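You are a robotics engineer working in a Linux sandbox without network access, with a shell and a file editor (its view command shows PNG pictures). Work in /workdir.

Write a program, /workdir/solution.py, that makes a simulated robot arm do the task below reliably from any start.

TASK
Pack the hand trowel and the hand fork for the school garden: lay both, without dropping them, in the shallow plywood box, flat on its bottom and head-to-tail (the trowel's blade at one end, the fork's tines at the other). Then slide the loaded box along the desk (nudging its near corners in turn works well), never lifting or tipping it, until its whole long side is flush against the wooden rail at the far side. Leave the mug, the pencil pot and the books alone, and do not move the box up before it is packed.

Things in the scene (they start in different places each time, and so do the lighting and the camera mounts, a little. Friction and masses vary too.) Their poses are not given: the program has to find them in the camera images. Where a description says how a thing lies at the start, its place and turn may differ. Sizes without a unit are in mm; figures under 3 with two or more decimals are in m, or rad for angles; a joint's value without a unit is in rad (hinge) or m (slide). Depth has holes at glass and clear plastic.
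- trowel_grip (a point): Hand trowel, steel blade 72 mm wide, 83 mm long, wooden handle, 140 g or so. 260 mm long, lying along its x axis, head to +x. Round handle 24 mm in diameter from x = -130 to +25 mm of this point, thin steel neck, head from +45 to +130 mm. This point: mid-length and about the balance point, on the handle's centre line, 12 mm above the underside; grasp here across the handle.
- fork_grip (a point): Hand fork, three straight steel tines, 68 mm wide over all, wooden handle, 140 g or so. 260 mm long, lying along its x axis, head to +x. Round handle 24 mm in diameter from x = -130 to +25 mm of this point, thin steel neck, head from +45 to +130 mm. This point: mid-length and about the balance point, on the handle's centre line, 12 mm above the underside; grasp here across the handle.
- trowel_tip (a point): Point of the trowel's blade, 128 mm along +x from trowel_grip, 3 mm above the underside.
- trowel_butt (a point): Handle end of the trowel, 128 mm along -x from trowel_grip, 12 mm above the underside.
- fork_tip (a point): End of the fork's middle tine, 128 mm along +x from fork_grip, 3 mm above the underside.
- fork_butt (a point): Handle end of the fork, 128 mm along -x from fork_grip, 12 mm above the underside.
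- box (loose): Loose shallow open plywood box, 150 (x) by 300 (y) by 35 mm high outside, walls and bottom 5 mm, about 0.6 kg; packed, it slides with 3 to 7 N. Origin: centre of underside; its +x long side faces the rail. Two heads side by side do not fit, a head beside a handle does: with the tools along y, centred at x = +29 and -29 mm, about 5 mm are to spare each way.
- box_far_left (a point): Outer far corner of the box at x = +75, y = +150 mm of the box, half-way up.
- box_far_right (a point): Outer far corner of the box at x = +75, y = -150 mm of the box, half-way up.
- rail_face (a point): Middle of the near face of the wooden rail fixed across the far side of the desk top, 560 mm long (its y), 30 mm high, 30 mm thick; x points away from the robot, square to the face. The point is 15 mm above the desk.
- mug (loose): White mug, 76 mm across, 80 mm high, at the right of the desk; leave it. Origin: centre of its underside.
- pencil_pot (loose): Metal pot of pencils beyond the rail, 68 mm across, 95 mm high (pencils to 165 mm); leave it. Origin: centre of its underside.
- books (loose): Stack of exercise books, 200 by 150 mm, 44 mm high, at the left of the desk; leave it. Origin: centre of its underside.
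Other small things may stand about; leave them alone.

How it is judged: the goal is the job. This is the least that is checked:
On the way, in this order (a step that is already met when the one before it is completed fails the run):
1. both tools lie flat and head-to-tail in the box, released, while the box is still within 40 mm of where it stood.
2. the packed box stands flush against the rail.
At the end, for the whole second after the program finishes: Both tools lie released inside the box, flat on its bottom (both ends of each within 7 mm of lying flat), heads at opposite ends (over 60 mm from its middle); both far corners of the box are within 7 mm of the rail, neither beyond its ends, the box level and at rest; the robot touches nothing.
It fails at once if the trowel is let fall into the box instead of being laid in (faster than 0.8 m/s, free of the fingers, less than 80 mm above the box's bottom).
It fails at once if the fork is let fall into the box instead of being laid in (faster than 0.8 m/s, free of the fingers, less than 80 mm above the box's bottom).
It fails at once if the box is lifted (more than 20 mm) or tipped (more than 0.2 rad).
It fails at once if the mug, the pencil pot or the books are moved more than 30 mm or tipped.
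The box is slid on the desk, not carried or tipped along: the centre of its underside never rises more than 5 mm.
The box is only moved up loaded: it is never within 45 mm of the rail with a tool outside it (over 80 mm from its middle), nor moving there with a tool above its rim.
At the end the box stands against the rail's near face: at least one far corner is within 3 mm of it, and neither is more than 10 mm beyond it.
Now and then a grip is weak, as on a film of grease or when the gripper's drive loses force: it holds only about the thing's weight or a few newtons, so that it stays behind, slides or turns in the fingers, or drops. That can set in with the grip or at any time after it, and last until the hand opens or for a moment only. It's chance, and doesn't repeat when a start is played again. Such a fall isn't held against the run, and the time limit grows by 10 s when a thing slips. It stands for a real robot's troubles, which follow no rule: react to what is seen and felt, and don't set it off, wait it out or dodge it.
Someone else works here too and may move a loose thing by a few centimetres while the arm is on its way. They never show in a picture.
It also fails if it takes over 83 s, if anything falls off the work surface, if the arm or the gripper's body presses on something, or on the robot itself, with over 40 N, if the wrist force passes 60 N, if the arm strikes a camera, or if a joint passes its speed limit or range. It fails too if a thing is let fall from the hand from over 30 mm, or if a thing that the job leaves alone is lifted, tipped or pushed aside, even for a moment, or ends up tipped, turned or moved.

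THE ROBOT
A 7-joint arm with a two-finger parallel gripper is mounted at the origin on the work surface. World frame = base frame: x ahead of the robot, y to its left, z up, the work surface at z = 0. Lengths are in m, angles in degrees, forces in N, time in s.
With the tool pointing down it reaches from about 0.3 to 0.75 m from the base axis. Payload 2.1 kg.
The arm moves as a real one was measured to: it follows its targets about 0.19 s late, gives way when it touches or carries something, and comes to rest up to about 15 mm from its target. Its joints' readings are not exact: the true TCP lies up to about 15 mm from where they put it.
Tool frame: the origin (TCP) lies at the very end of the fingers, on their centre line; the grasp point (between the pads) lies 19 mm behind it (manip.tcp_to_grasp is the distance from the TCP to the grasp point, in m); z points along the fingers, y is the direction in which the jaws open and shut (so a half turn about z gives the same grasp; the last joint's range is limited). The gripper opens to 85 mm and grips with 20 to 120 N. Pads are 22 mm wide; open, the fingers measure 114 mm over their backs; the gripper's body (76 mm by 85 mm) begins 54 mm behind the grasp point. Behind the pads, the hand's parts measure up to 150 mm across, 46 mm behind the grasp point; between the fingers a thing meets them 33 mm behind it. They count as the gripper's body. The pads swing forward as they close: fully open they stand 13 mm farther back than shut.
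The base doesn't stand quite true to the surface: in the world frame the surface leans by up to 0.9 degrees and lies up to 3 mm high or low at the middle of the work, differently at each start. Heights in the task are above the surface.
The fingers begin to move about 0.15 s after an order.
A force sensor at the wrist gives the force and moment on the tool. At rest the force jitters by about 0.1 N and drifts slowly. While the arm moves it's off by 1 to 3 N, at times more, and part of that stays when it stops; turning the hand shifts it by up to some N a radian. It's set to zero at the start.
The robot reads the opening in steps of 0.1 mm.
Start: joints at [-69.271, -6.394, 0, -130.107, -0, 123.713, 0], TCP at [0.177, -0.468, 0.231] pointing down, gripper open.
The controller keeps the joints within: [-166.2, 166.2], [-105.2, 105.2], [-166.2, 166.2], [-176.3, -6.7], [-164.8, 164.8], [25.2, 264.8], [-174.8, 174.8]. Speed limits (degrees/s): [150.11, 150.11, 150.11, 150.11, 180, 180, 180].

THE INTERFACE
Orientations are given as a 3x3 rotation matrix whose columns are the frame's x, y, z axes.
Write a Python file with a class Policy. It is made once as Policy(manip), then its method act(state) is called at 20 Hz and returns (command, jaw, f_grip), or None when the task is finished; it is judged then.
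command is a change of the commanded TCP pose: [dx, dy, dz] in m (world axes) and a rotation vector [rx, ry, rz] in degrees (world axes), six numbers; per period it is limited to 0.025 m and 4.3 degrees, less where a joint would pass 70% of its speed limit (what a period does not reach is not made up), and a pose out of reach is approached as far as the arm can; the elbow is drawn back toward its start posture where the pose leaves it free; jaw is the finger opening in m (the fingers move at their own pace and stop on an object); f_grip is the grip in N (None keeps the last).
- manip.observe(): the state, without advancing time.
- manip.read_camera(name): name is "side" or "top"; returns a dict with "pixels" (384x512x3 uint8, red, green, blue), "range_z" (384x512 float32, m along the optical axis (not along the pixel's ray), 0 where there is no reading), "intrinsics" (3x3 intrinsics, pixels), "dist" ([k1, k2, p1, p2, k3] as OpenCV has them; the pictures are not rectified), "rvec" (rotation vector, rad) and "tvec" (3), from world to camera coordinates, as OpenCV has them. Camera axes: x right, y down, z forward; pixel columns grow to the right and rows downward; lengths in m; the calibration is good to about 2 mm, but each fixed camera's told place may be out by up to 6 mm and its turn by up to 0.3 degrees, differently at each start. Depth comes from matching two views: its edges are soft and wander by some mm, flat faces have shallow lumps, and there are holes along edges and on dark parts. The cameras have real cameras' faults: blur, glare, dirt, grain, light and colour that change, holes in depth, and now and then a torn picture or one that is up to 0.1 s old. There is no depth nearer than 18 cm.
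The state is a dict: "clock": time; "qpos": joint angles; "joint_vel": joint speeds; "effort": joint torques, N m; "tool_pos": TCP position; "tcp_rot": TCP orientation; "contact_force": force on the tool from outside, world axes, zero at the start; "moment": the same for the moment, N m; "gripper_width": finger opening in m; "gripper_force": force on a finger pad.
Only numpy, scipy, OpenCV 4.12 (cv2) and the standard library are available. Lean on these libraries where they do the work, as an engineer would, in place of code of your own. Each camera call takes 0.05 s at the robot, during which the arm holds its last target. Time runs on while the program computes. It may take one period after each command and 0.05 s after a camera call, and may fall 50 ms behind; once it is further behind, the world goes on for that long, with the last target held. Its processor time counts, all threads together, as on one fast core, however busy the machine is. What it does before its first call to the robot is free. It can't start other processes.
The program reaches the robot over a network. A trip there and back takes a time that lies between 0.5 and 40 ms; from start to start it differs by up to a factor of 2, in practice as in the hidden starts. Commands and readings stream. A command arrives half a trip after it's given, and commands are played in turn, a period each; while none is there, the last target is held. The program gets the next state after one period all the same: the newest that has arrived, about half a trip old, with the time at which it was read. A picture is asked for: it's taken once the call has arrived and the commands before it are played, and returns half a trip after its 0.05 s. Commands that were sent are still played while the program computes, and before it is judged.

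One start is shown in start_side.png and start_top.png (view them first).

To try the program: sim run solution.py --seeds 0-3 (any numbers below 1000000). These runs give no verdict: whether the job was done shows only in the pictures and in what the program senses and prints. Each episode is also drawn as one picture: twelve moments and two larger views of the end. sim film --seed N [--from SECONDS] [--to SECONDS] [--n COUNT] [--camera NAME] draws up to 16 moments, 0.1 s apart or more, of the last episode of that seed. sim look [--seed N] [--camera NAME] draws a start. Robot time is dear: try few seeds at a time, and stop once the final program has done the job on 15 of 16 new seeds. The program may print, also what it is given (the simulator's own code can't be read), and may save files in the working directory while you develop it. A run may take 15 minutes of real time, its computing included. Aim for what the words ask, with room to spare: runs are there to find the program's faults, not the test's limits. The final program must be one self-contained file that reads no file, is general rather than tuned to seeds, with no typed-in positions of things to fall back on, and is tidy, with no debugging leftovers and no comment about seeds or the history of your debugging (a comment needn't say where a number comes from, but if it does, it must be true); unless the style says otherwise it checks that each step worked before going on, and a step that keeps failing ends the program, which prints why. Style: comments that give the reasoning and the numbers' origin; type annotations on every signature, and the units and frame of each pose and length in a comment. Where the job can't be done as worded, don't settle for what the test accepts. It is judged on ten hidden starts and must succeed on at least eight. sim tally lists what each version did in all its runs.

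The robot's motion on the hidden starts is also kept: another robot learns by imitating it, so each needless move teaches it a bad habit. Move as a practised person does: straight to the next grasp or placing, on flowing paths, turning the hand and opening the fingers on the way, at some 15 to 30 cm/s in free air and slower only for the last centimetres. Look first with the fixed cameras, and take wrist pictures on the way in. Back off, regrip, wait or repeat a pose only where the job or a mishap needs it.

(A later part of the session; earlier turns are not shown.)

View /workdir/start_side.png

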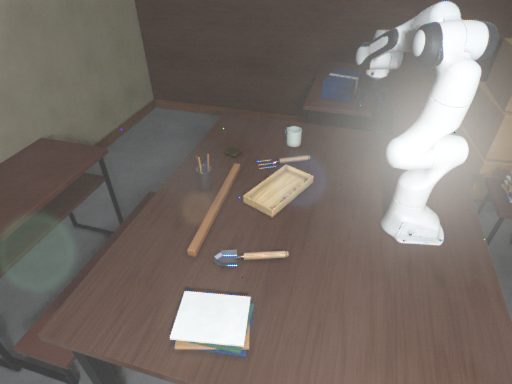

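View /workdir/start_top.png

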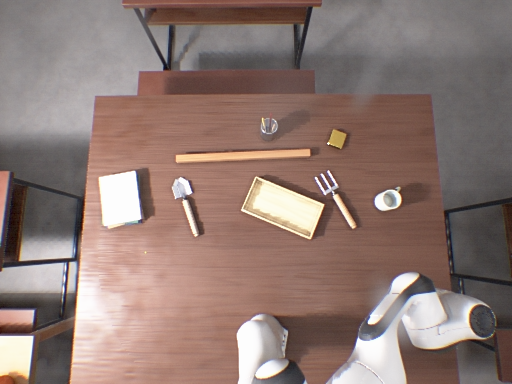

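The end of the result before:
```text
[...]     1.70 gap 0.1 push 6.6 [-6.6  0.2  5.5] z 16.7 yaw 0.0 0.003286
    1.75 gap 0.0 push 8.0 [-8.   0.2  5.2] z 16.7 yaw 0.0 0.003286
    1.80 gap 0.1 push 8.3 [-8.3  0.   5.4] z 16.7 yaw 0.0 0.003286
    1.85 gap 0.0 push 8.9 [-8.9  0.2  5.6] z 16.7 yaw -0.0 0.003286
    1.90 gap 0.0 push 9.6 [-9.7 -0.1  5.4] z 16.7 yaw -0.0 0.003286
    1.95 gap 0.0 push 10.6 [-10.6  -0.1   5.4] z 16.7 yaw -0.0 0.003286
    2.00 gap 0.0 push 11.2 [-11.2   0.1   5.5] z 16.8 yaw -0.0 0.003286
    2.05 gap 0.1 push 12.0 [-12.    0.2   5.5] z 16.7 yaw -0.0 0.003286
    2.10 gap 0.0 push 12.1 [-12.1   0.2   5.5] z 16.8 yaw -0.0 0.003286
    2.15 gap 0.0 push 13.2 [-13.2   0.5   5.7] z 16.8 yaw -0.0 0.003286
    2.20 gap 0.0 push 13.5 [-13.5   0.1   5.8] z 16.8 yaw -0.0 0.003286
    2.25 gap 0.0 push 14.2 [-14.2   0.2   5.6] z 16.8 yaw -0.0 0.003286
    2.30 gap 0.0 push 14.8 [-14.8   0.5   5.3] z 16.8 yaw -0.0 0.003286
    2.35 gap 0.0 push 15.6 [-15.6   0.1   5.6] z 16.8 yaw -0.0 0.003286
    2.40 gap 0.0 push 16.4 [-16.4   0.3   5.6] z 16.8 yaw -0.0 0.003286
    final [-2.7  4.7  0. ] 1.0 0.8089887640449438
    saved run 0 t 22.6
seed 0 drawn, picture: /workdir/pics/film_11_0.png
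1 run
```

View /workdir/pics/film_11_0.png

```bash
cd /workdir; cat > show.py <<'E'
import pickle,sys,numpy as np,cv2
log,pics=pickle.load(open(f'data/run{sys.argv[1]}.pkl','rb'))
out=[]
for n,f,st,a in pics:
    im=f['pixels'][...,::-1]; im=im[130:270,150:360] if n=='top' else im[135:275,165:375]
    im=cv2.resize(im,None,fx=3,fy=3,interpolation=2); cv2.putText(im,'%d %.1f'%(len(out),st['clock']),(5,20),0,.6,(0,255,0),2); out.append(im)
out=out[int(sys.argv[2]) if len(sys.argv)>2 else 2:][:12]
while len(out)%3: out.append(out[0]*0)
cv2.imwrite('pics/s.png',np.vstack([np.hstack(out[i:i+3]) for i in range(0,len(out),3)]))
E
python show.py 0
cat > tr.py <<'E'
import pickle,sys,numpy as np
np.set_printoptions(precision=1,suppress=True,linewidth=200)
log,pics=pickle.load(open(f'data/run{sys.argv[1]}.pkl','rb'))
U=np.array([1e3,1e3,1e3,57.3]);p=None
for l in log[::int(sys.argv[4]) if len(sys.argv)>4 else 1]:
    st=l['st']
    if float(sys.argv[2])<st['clock']<float(sys.argv[3]):
        v=0 if p is None else np.linalg.norm(st['tool_pos']-p['tool_pos'])/(st['clock']-p['clock']+1e-9)
        print('%.2f'%st['clock'],(l['rep']+np.r_[l['off'],0])*U,'err',(l['rep']-l['target'])*U,'trim',l['trim'][:3]*1e3,'F',st['contact_force'],'w %.1f gf %.0f v %.0f cpu %.0f'%(st['gripper_width']*1e3,st['gripper_force'],v*1e3,l['cpu']*1e3))
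    p=st
E
python tr.py 0 2.5 11 2
```

View /workdir/pics/s.png

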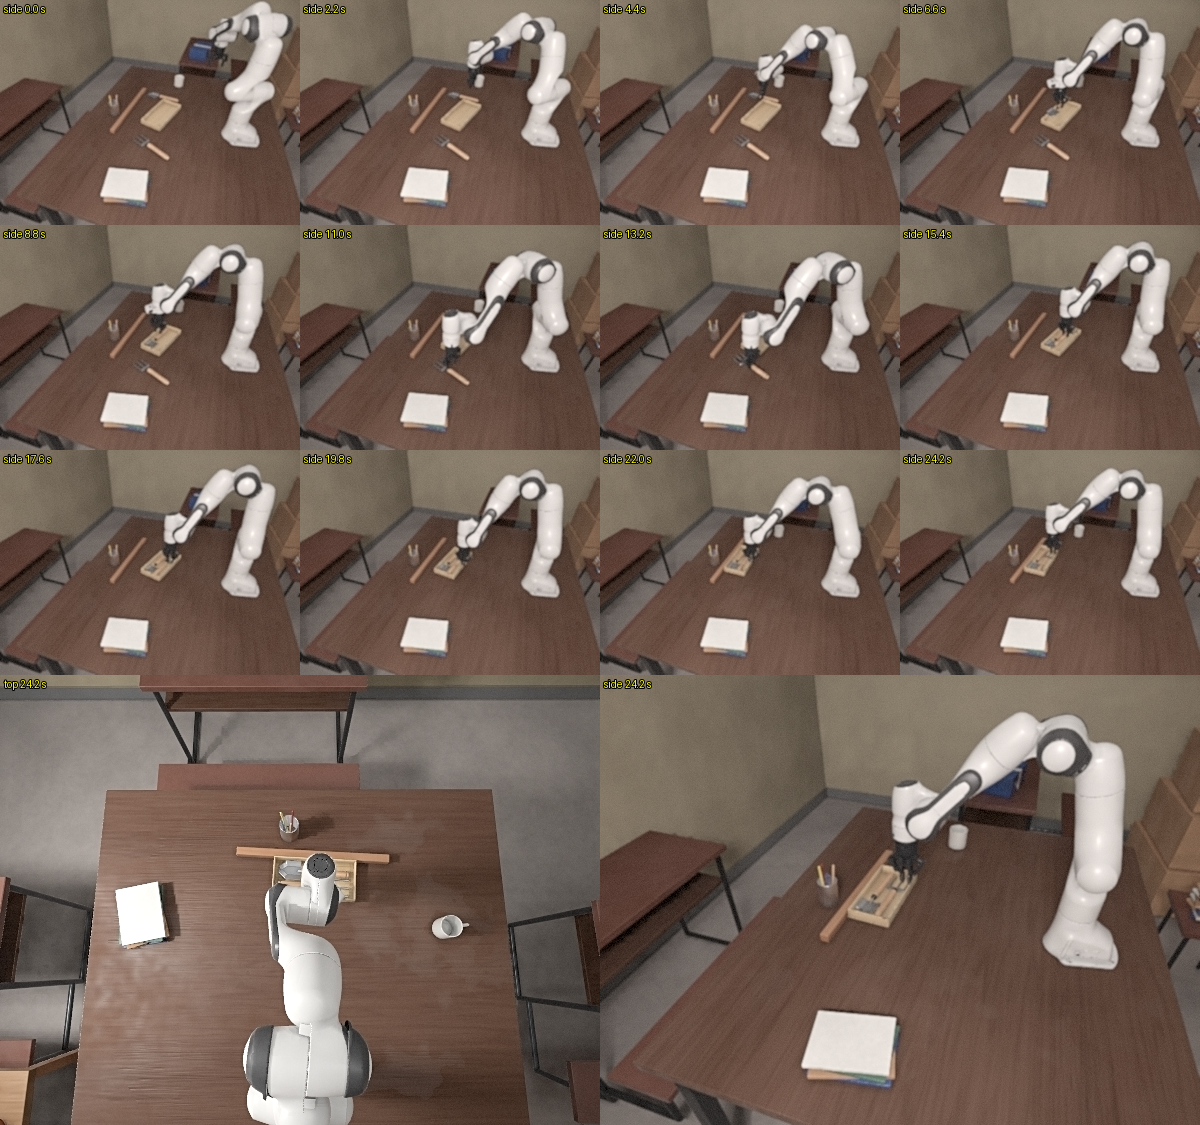

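```text
2.57 [ 528.8 -268.9   61.6   -7.6] err [-4.2 -1.6  3.6 -1.2] trim [  6.9 -10.   -2.6] F [-3.9 -1.5  0.1] w 50.0 gf 0 v 153 cpu 0
2.67 [ 532.7 -267.    54.5   -6.8] err [-0.3  0.3 -3.5 -0.4] trim [  6.2 -10.6  -0.9] F [-4.2 -1.1 -0.9] w 50.0 gf 0 v 83 cpu 1
2.85 [ 532.3 -268.3   46.9   -6.3] err [ 0.4 -5.2 -1.1 -1.1] trim [ 5.9 -9.3  0.5] F [-4.6 -2.4  0.4] w 50.0 gf 0 v 28 cpu 0
2.95 [ 533.3 -270.7   48.2   -6.2] err [ 0.3 -8.7  7.5 -3.3] trim [ 5.3 -7.5  1.4] F [-4.5 -2.2  0.3] w 50.0 gf 0 v 30 cpu 0
3.05 [ 534.3 -269.3   48.3   -5.5] err [ 0.6 -7.8 17.5 -3.8] trim [ 4.5 -5.8  1.6] F [-5.  -2.6  0.5] w 50.0 gf 0 v 17 cpu 0
3.15 [ 535.8 -265.6   47.5   -4. ] err [ 2.1 -4.2 27.1 -2.2] trim [ 3.4 -4.4  0.6] F [-4.4 -1.9  0.2] w 50.0 gf 0 v 40 cpu 0
3.25 [ 536.5 -261.7   42.7   -2.7] err [ 2.8 -0.3 31.  -0.9] trim [ 2.2 -4.2 -1.2] F [-4.4 -2.1  1.4] w 50.0 gf 0 v 62 cpu 0
3.35 [ 535.4 -259.3   32.5   -2.2] err [ 1.7  2.2 25.9 -0.4] trim [ 1.4 -4.9 -2.9] F [-5.1 -2.7  1. ] w 50.0 gf 0 v 106 cpu 0
3.45 [ 533.  -259.5   19.2   -2. ] err [-0.7  2.  15.5 -0.2] trim [ 1.4 -5.7 -3.8] F [-5.4 -1.7  0.8] w 50.0 gf 0 v 136 cpu 0
3.55 [ 530.5 -261.5    6.9   -1.8] err [-3.2  0.   6.3 -0.1] trim [ 2.3 -5.8 -2.9] F [-4.4 -3.  -1.3] w 50.0 gf 0 v 127 cpu 0
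3.65 [ 528.6 -263.1   -1.    -1.8] err [-5.1 -1.6  1.3  0. ] trim [ 3.9 -5.4 -1.2] F [-5.7 -2.3 -1.2] w 50.0 gf 0 v 83 cpu 0
3.83 [ 532.1 -264.    -1.9   -1.5] err [-1.7 -1.8 -1.1  0.3] trim [ 4.9 -4.7 -1.6] F [-4.4 -2.5  0.2] w 50.0 gf 0 v 19 cpu 0
3.92 [ 535.4 -262.6   -0.4   -1.2] err [ 1.6 -0.4 -2.4  0.6] trim [ 4.6 -4.5 -2.5] F [-4.8 -1.9  0.2] w 50.0 gf 0 v 39 cpu 0
4.03 [ 536.  -261.6   -0.6   -1. ] err [ 2.1  0.7 -2.6  0.8] trim [ 3.8 -4.6 -3.1] F [-5.5 -3.3  1.3] w 40.5 gf 1 v 12 cpu 1
4.12 [ 535.2 -262.9   -0.9   -1. ] err [ 1.3 -0.6 -2.9  0.7] trim [ 3.3 -4.6 -2.9] F [-5.  -1.3  2.7] w 25.5 gf 6 v 15 cpu 0
4.22 [ 534.7 -265.2   -0.4   -1.2] err [ 0.8 -3.  -2.4  0.5] trim [ 2.9 -3.7 -2.4] F [-4.2 -2.7  0.2] w 22.4 gf 57 v 24 cpu 0
4.33 [ 534.2 -265.9   -0.5   -1.4] err [ 0.4 -3.7 -7.5  0.3] trim [ 2.7 -2.4 -1.6] F [-5.  -2.3  2.7] w 22.4 gf 57 v 8 cpu 1
4.42 [ 534.4 -265.6   -0.4   -1.6] err [  0.6  -3.4 -21.3   0.2] trim [ 2.6 -1.2 -0.6] F [-5.5 -2.6  1.3] w 22.4 gf 58 v 4 cpu 0
4.53 [ 535.2 -264.3   -0.1   -1.7] err [  1.4  -2.  -40.6   0. ] trim [ 2.2 -0.4  1. ] F [-4.8 -1.5 -2.2] w 22.4 gf 57 v 16 cpu 0
4.62 [ 537.2 -262.7    3.5   -1.8] err [  3.6  -2.7 -57.8  -0.8] trim [ 1.2 -0.1  2.8] F [-4.4 -2.4 -3.1] w 22.4 gf 57 v 44 cpu 1
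4.72 [ 538.1 -262.2   15.2   -1.7] err [  5.2  -9.1 -63.5  -3.4] trim [-0.3 -0.   4.5] F [-4.5 -1.9 -3.1] w 22.4 gf 57 v 118 cpu 0
4.83 [ 538.3 -263.3   35.5   -1.2] err [  6.5 -21.  -53.1  -6.9] trim [-1.9  0.7  6.3] F [-4.6 -2.3 -3.4] w 22.4 gf 57 v 204 cpu 0
4.92 [ 538.4 -263.4   60.1    0.5] err [  8.  -35.7 -29.9 -10.8] trim [-3.6  2.5  8. ] F [-4.4 -3.2 -0.1] w 22.4 gf 57 v 246 cpu 0
5.03 [ 538.1 -257.1   81.8    3.5] err [  9.4 -46.9  -8.2 -14.3] trim [-5.4  4.2  8.1] F [-4.1 -4.2 -0.8] w 22.4 gf 57 v 226 cpu 1
5.12 [ 536.4 -242.2   94.6    8.1] err [  9.6 -51.8   4.6 -17.3] trim [-7.1  6.   6.4] F [-7.6 -4.  -1. ] w 22.4 gf 57 v 197 cpu 0
5.22 [ 532.2 -221.    96.6   13.9] err [  7.5 -51.7   6.7 -19.3] trim [-8.4  6.9  4.6] F [-3.6 -5.6 -0.4] w 22.4 gf 57 v 217 cpu 0
5.33 [ 525.7 -196.6   91.2   20.8] err [  3.1 -48.8   3.2 -20.6] trim [-8.   5.7  3.7] F [-6.  -3.9 -2.8] w 22.4 gf 57 v 258 cpu 0
5.42 [ 521.6 -173.3   84.9   28.3] err [  1.1 -46.3   0.9 -20.9] trim [-6.6  4.   4.8] F [-6.6 -3.2 -2.7] w 22.4 gf 57 v 245 cpu 0
5.53 [ 520.5 -153.5   81.1   36.1] err [  1.8 -45.8   2.6 -20.3] trim [-5.3  2.2  6.6] F [-6.3 -5.2 -0.7] w 22.4 gf 57 v 202 cpu 0
5.62 [ 521.1 -135.9   80.7   43.9] err [  4.1 -45.    8.4 -18.9] trim [-4.8  0.6  8.3] F [-6.5 -5.4 -1.3] w 22.4 gf 57 v 176 cpu 0
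5.72 [ 521.4 -118.5   81.    51.3] err [  5.8 -41.1  14.6 -16.6] trim [-5.1 -0.   8.9] F [-4.1 -7.7 -0.1] w 22.4 gf 57 v 175 cpu 0
5.83 [ 519.7 -101.    79.2   58.1] err [  5.1 -33.4  17.7 -13.5] trim [-5.8 -0.4  8. ] F [-4.3 -8.1 -0.5] w 22.4 gf 57 v 177 cpu 0
5.92 [516.1 -84.1  74.2  63.9] err [  2.  -22.1  15.6  -9.8] trim [-5.8 -1.1  6.6] F [-3.8 -6.8  1.1] w 22.4 gf 57 v 180 cpu 0
6.03 [511.5 -70.6  67.   68.5] err [-2.5 -9.8  9.  -5.6] trim [-4.8 -2.4  5.7] F [-4.6 -6.2 -0.8] w 22.4 gf 57 v 160 cpu 1
6.12 [507.5 -62.4  61.5  71.8] err [-6.5 -1.6  3.5 -2.4] trim [-3.1 -3.9  5.4] F [-5.4 -6.5 -2. ] w 22.4 gf 57 v 107 cpu 0
6.22 [504.9 -62.1  61.6  74. ] err [-6.7 -0.1  1.7 -0.1] trim [-1.3 -4.7  5.1] F [-4.6 -7.7 -1.8] w 22.4 gf 57 v 35 cpu 51
6.41 [505.3 -65.   61.7  74.3] err [-7.1 -4.8  1.8  0.1] trim [ 0.4 -4.   4.4] F [-4.5 -8.  -1.8] w 22.4 gf 57 v 22 cpu 0
6.51 [505.5 -66.3  61.8  74.4] err [-7.7 -7.9  2.6  0.2] trim [ 2.2 -2.6  3.8] F [-5.1 -8.7 -1.7] w 22.4 gf 57 v 13 cpu 1
6.61 [506.7 -64.   61.8  74.7] err [-6.7 -5.9  7.6  0.5] trim [ 3.9 -1.3  3.1] F [-4.8 -8.5 -1.8] w 22.4 gf 57 v 25 cpu 0
6.71 [508.6 -59.3  61.3  75.2] err [-4.7 -1.2 15.7  1.1] trim [ 5.5 -1.1  2.3] F [-3.7 -7.9 -0.9] w 22.4 gf 57 v 51 cpu 0
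6.81 [510.7 -55.4  59.2  75.7] err [-2.6  2.7 23.8  1.5] trim [ 6.5 -2.   1.3] F [-4.  -8.1 -1.3] w 22.4 gf 57 v 49 cpu 0
6.91 [512.1 -54.7  53.8  75.6] err [-1.2  3.4 28.   1.5] trim [ 7.  -3.2 -0.1] F [-4.9 -7.  -0.4] w 22.4 gf 57 v 56 cpu 0
7.01 [512.2 -57.1  44.5  75.3] err [-1.2  1.  25.6  1.2] trim [ 7.4 -3.8 -1.3] F [-4.4 -8.  -0.5] w 22.4 gf 57 v 96 cpu 0
7.11 [511.2 -60.5  32.6  75. ] err [-2.1 -2.4 17.3  0.8] trim [ 8.  -3.3 -1.8] F [-4.8 -7.5 -1.1] w 22.4 gf 57 v 124 cpu 0
7.21 [510.4 -62.2  21.   74.7] err [-3.  -4.1  8.7  0.6] trim [ 9. -2. -1.] F [-5.  -8.3 -1.9] w 22.4 gf 57 v 117 cpu 0
7.31 [510.8 -60.7  12.9  74.6] err [-2.6 -2.6  3.6  0.4] trim [10.  -0.8  0.6] F [-4.4 -8.1 -2.4] w 22.4 gf 57 v 83 cpu 0
7.41 [512.8 -57.3   9.7  74.6] err [-0.5  0.8  3.4  0.4] trim [10.3 -0.8  2.3] F [-4.9 -7.5 -2. ] w 22.4 gf 57 v 51 cpu 0
7.51 [515.2 -54.5   9.9  74.6] err [1.9 3.5 6.6 0.5] trim [ 9.9 -1.8  3. ] F [-5.4 -7.2 -1.7] w 22.4 gf 56 v 37 cpu 0
7.61 [515.6 -54.3   9.8  74.7] err [2.3 3.8 9.6 0.6] trim [ 9.1 -3.2  2.6] F [-5.2 -6.9 -1.7] w 22.4 gf 56 v 4 cpu 0
7.71 [515.2 -56.7   8.7  74.6] err [ 1.9  1.4 11.4  0.4] trim [ 8.4 -3.9  1.5] F [-5.6 -6.7 -1.2] w 22.4 gf 56 v 27 cpu 0
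7.81 [514.8 -60.    5.6  74.2] err [ 1.5 -1.9 11.3  0.1] trim [ 7.8 -3.6  0.2] F [-5.1 -7.1 -0.7] w 22.4 gf 56 v 46 cpu 1
7.91 [515.7 -61.1   4.8  74.2] err [ 2.3 -2.7  0.   0. ] trim [ 7.1 -2.6  0.2] F [-8.3 -6.8  8.8] w 22.4 gf 57 v 12 cpu 0
8.01 [515.9 -60.7   4.7  74.4] err [ 2.5 -2.2 -0.1  0.2] trim [ 6.2 -1.8  0.2] F [-7.2 -8.9  3.9] w 22.4 gf 56 v 2 cpu 10
8.19 [516.4 -59.7   4.8  74.5] err [ 3.  -1.3 -1.3  0.3] trim [ 5.2 -1.2  0.2] F [-4.4 -7.6  0.3] w 35.9 gf 0 v 8 cpu 0
8.29 [516.5 -59.1   4.8  74.5] err [  3.1  -0.7 -11.    0.4] trim [ 4.1 -1.   0.3] F [-4.3 -7.7 -0.2] w 36.0 gf 0 v 6 cpu 1
8.39 [516.5 -59.3   4.7  74.5] err [  3.1  -0.9 -28.1   0.4] trim [ 3.  -0.7  0.7] F [-4.6 -8.1  0.2] w 36.0 gf 0 v 2 cpu 0
8.49 [517.3 -59.8   6.1  74.3] err [  4.   -1.9 -47.3   0.3] trim [ 1.8 -0.3  2.2] F [-4.8 -7.8 -0.7] w 36.0 gf 0 v 16 cpu 0
8.59 [519.4 -60.3  13.5  73.8] err [  6.8  -6.7 -59.    1.1] trim [0.  0.3 4. ] F [-4.4 -8.  -2.3] w 36.0 gf 0 v 77 cpu 1
8.69 [520.3 -60.9  29.6  73.2] err [  8.9 -15.9 -56.1   3.1] trim [-1.7  1.3  5.7] F [-4.7 -8.6 -1.5] w 36.0 gf 0 v 162 cpu 2
8.79 [520.6 -59.5  52.5  72.7] err [ 11.1 -27.  -37.5   6.4] trim [-3.5  2.8  7.5] F [-2.9 -8.3 -0.4] w 36.0 gf 0 v 229 cpu 0
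8.89 [520.1 -53.6  75.9  71.5] err [ 13.1 -37.3 -14.1  10. ] trim [-5.2  4.5  8.1] F [ -4.7 -10.2   0.6] w 36.0 gf 0 v 242 cpu 0
8.99 [517.5 -41.7  93.1  68.8] err [ 13.4 -44.8   3.1  13.2] trim [-7.   5.8  6.4] F [ -5. -10.   3.] w 36.0 gf 0 v 210 cpu 0
9.09 [512.6 -24.1  99.6  64.9] err [ 12.  -49.4   9.6  16. ] trim [-8.6  5.8  4.7] F [-5.8 -9.3  2.8] w 38.5 gf 0 v 193 cpu 0
9.19 [504.5  -3.4  96.3  59.8] err [  7.5 -53.    6.3  18.2] trim [-8.7  4.6  2.9] F [-4.7 -8.4 -0. ] w 49.8 gf 0 v 225 cpu 1
9.29 [496.1  17.6  90.4  53.7] err [  3.  -57.8   0.4  19.9] trim [-7.1  2.9  2.3] F [-5.2 -6.7 -1.3] w 50.0 gf 0 v 234 cpu 0
9.39 [491.1  37.8  87.3  46.8] err [  2.1 -64.3  -2.7  21. ] trim [-5.4  1.9  3. ] F [-7.4 -6.8  0.7] w 50.0 gf 0 v 210 cpu 0
9.49 [489.7  58.9  87.2  39.2] err [  4.8 -69.9  -2.8  21.5] trim [-3.6  2.1  4. ] F [-7.2 -5.6  1.1] w 50.0 gf 0 v 212 cpu 0
9.59 [487.7  83.3  87.9  31.2] err [  6.7 -71.8  -2.1  21.4] trim [-2.2  3.   4.8] F [-3.1 -6.1  1.3] w 50.0 gf 0 v 245 cpu 0
9.69 [484.6 111.6  89.4  23.1] err [  7.4 -68.5   0.9  20.8] trim [-1.1  3.7  5.2] F [-4.6 -4.7  0.1] w 50.0 gf 0 v 285 cpu 1
9.79 [480.7 141.7  91.7  15.1] err [  7.  -61.5   6.9  19.8] trim [-0.2  3.1  4.8] F [-6.2 -2.3  0.4] w 50.0 gf 0 v 304 cpu 0
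9.89 [475.4 169.6  93.9   7.3] err [  4.9 -54.1  14.4  18.2] trim [1.1 1.5 3.3] F [-7.  -1.7 -0.4] w 50.0 gf 0 v 286 cpu 0
9.99 [469.7 192.7  93.6  -0.1] err [  1.8 -48.6  20.3  16.1] trim [ 2.8 -0.1  1.5] F [-6.7  1.  -0.7] w 50.0 gf 0 v 238 cpu 1
10.09 [465.3 211.6  89.5  -7. ] err [ -0.5 -43.7  22.2  13.5] trim [ 4.6 -0.7 -0.2] F [-4.1 -1.5  0.5] w 50.0 gf 0 v 199 cpu 1
10.19 [463.  227.9  82.4 -13. ] err [ -1.2 -37.6  20.1  10.5] trim [ 6.3 -0.3 -2. ] F [-5.2  0.8  0.7] w 50.0 gf 0 v 179 cpu 1
10.29 [462.2 242.5  73.8 -17.9] err [ -1.1 -29.   14.8   7.4] trim [ 8.1  0.8 -3.2] F [-4.2 -1.8  0.6] w 50.0 gf 0 v 170 cpu 0
10.39 [462.2 255.9  65.2 -21.8] err [ -0.8 -17.2   7.2   4.1] trim [ 9.3  1.6 -3.3] F [-3.7 -0.2 -0.6] w 50.0 gf 0 v 160 cpu 1
10.49 [462.6 267.   58.3 -24.3] err [-0.4 -6.2  0.3  1.5] trim [10.   1.7 -2.4] F [-3.2 -1.1 -0.3] w 50.0 gf 0 v 131 cpu 0
10.59 [463.4 273.7  54.6 -25.7] err [ 0.3  0.5 -3.4  0.2] trim [10.1  0.9 -0.8] F [-3.4  0.3 -0.1] w 50.0 gf 0 v 76 cpu 0
10.77 [462.7 272.4  56.5 -26.4] err [ 2.5  0.4  0.4 -0.7] trim [9.  0.5 0.2] F [-4.  -0.8  0.6] w 50.0 gf 0 v 19 cpu 1
10.87 [464.4 270.2  56.7 -26.7] err [ 1.8 -2.6  9.4 -1.1] trim [7.3 0.8 1. ] F [-3.7 -1.2  0. ] w 50.0 gf 0 v 27 cpu 0
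10.97 [464.7 269.6  56.7 -26.7] err [ 1.  -3.6 21.4 -1.2] trim [5.6 1.6 1.3] F [-3.3 -0.8 -0. ] w 50.0 gf 0 v 7 cpu 0
```

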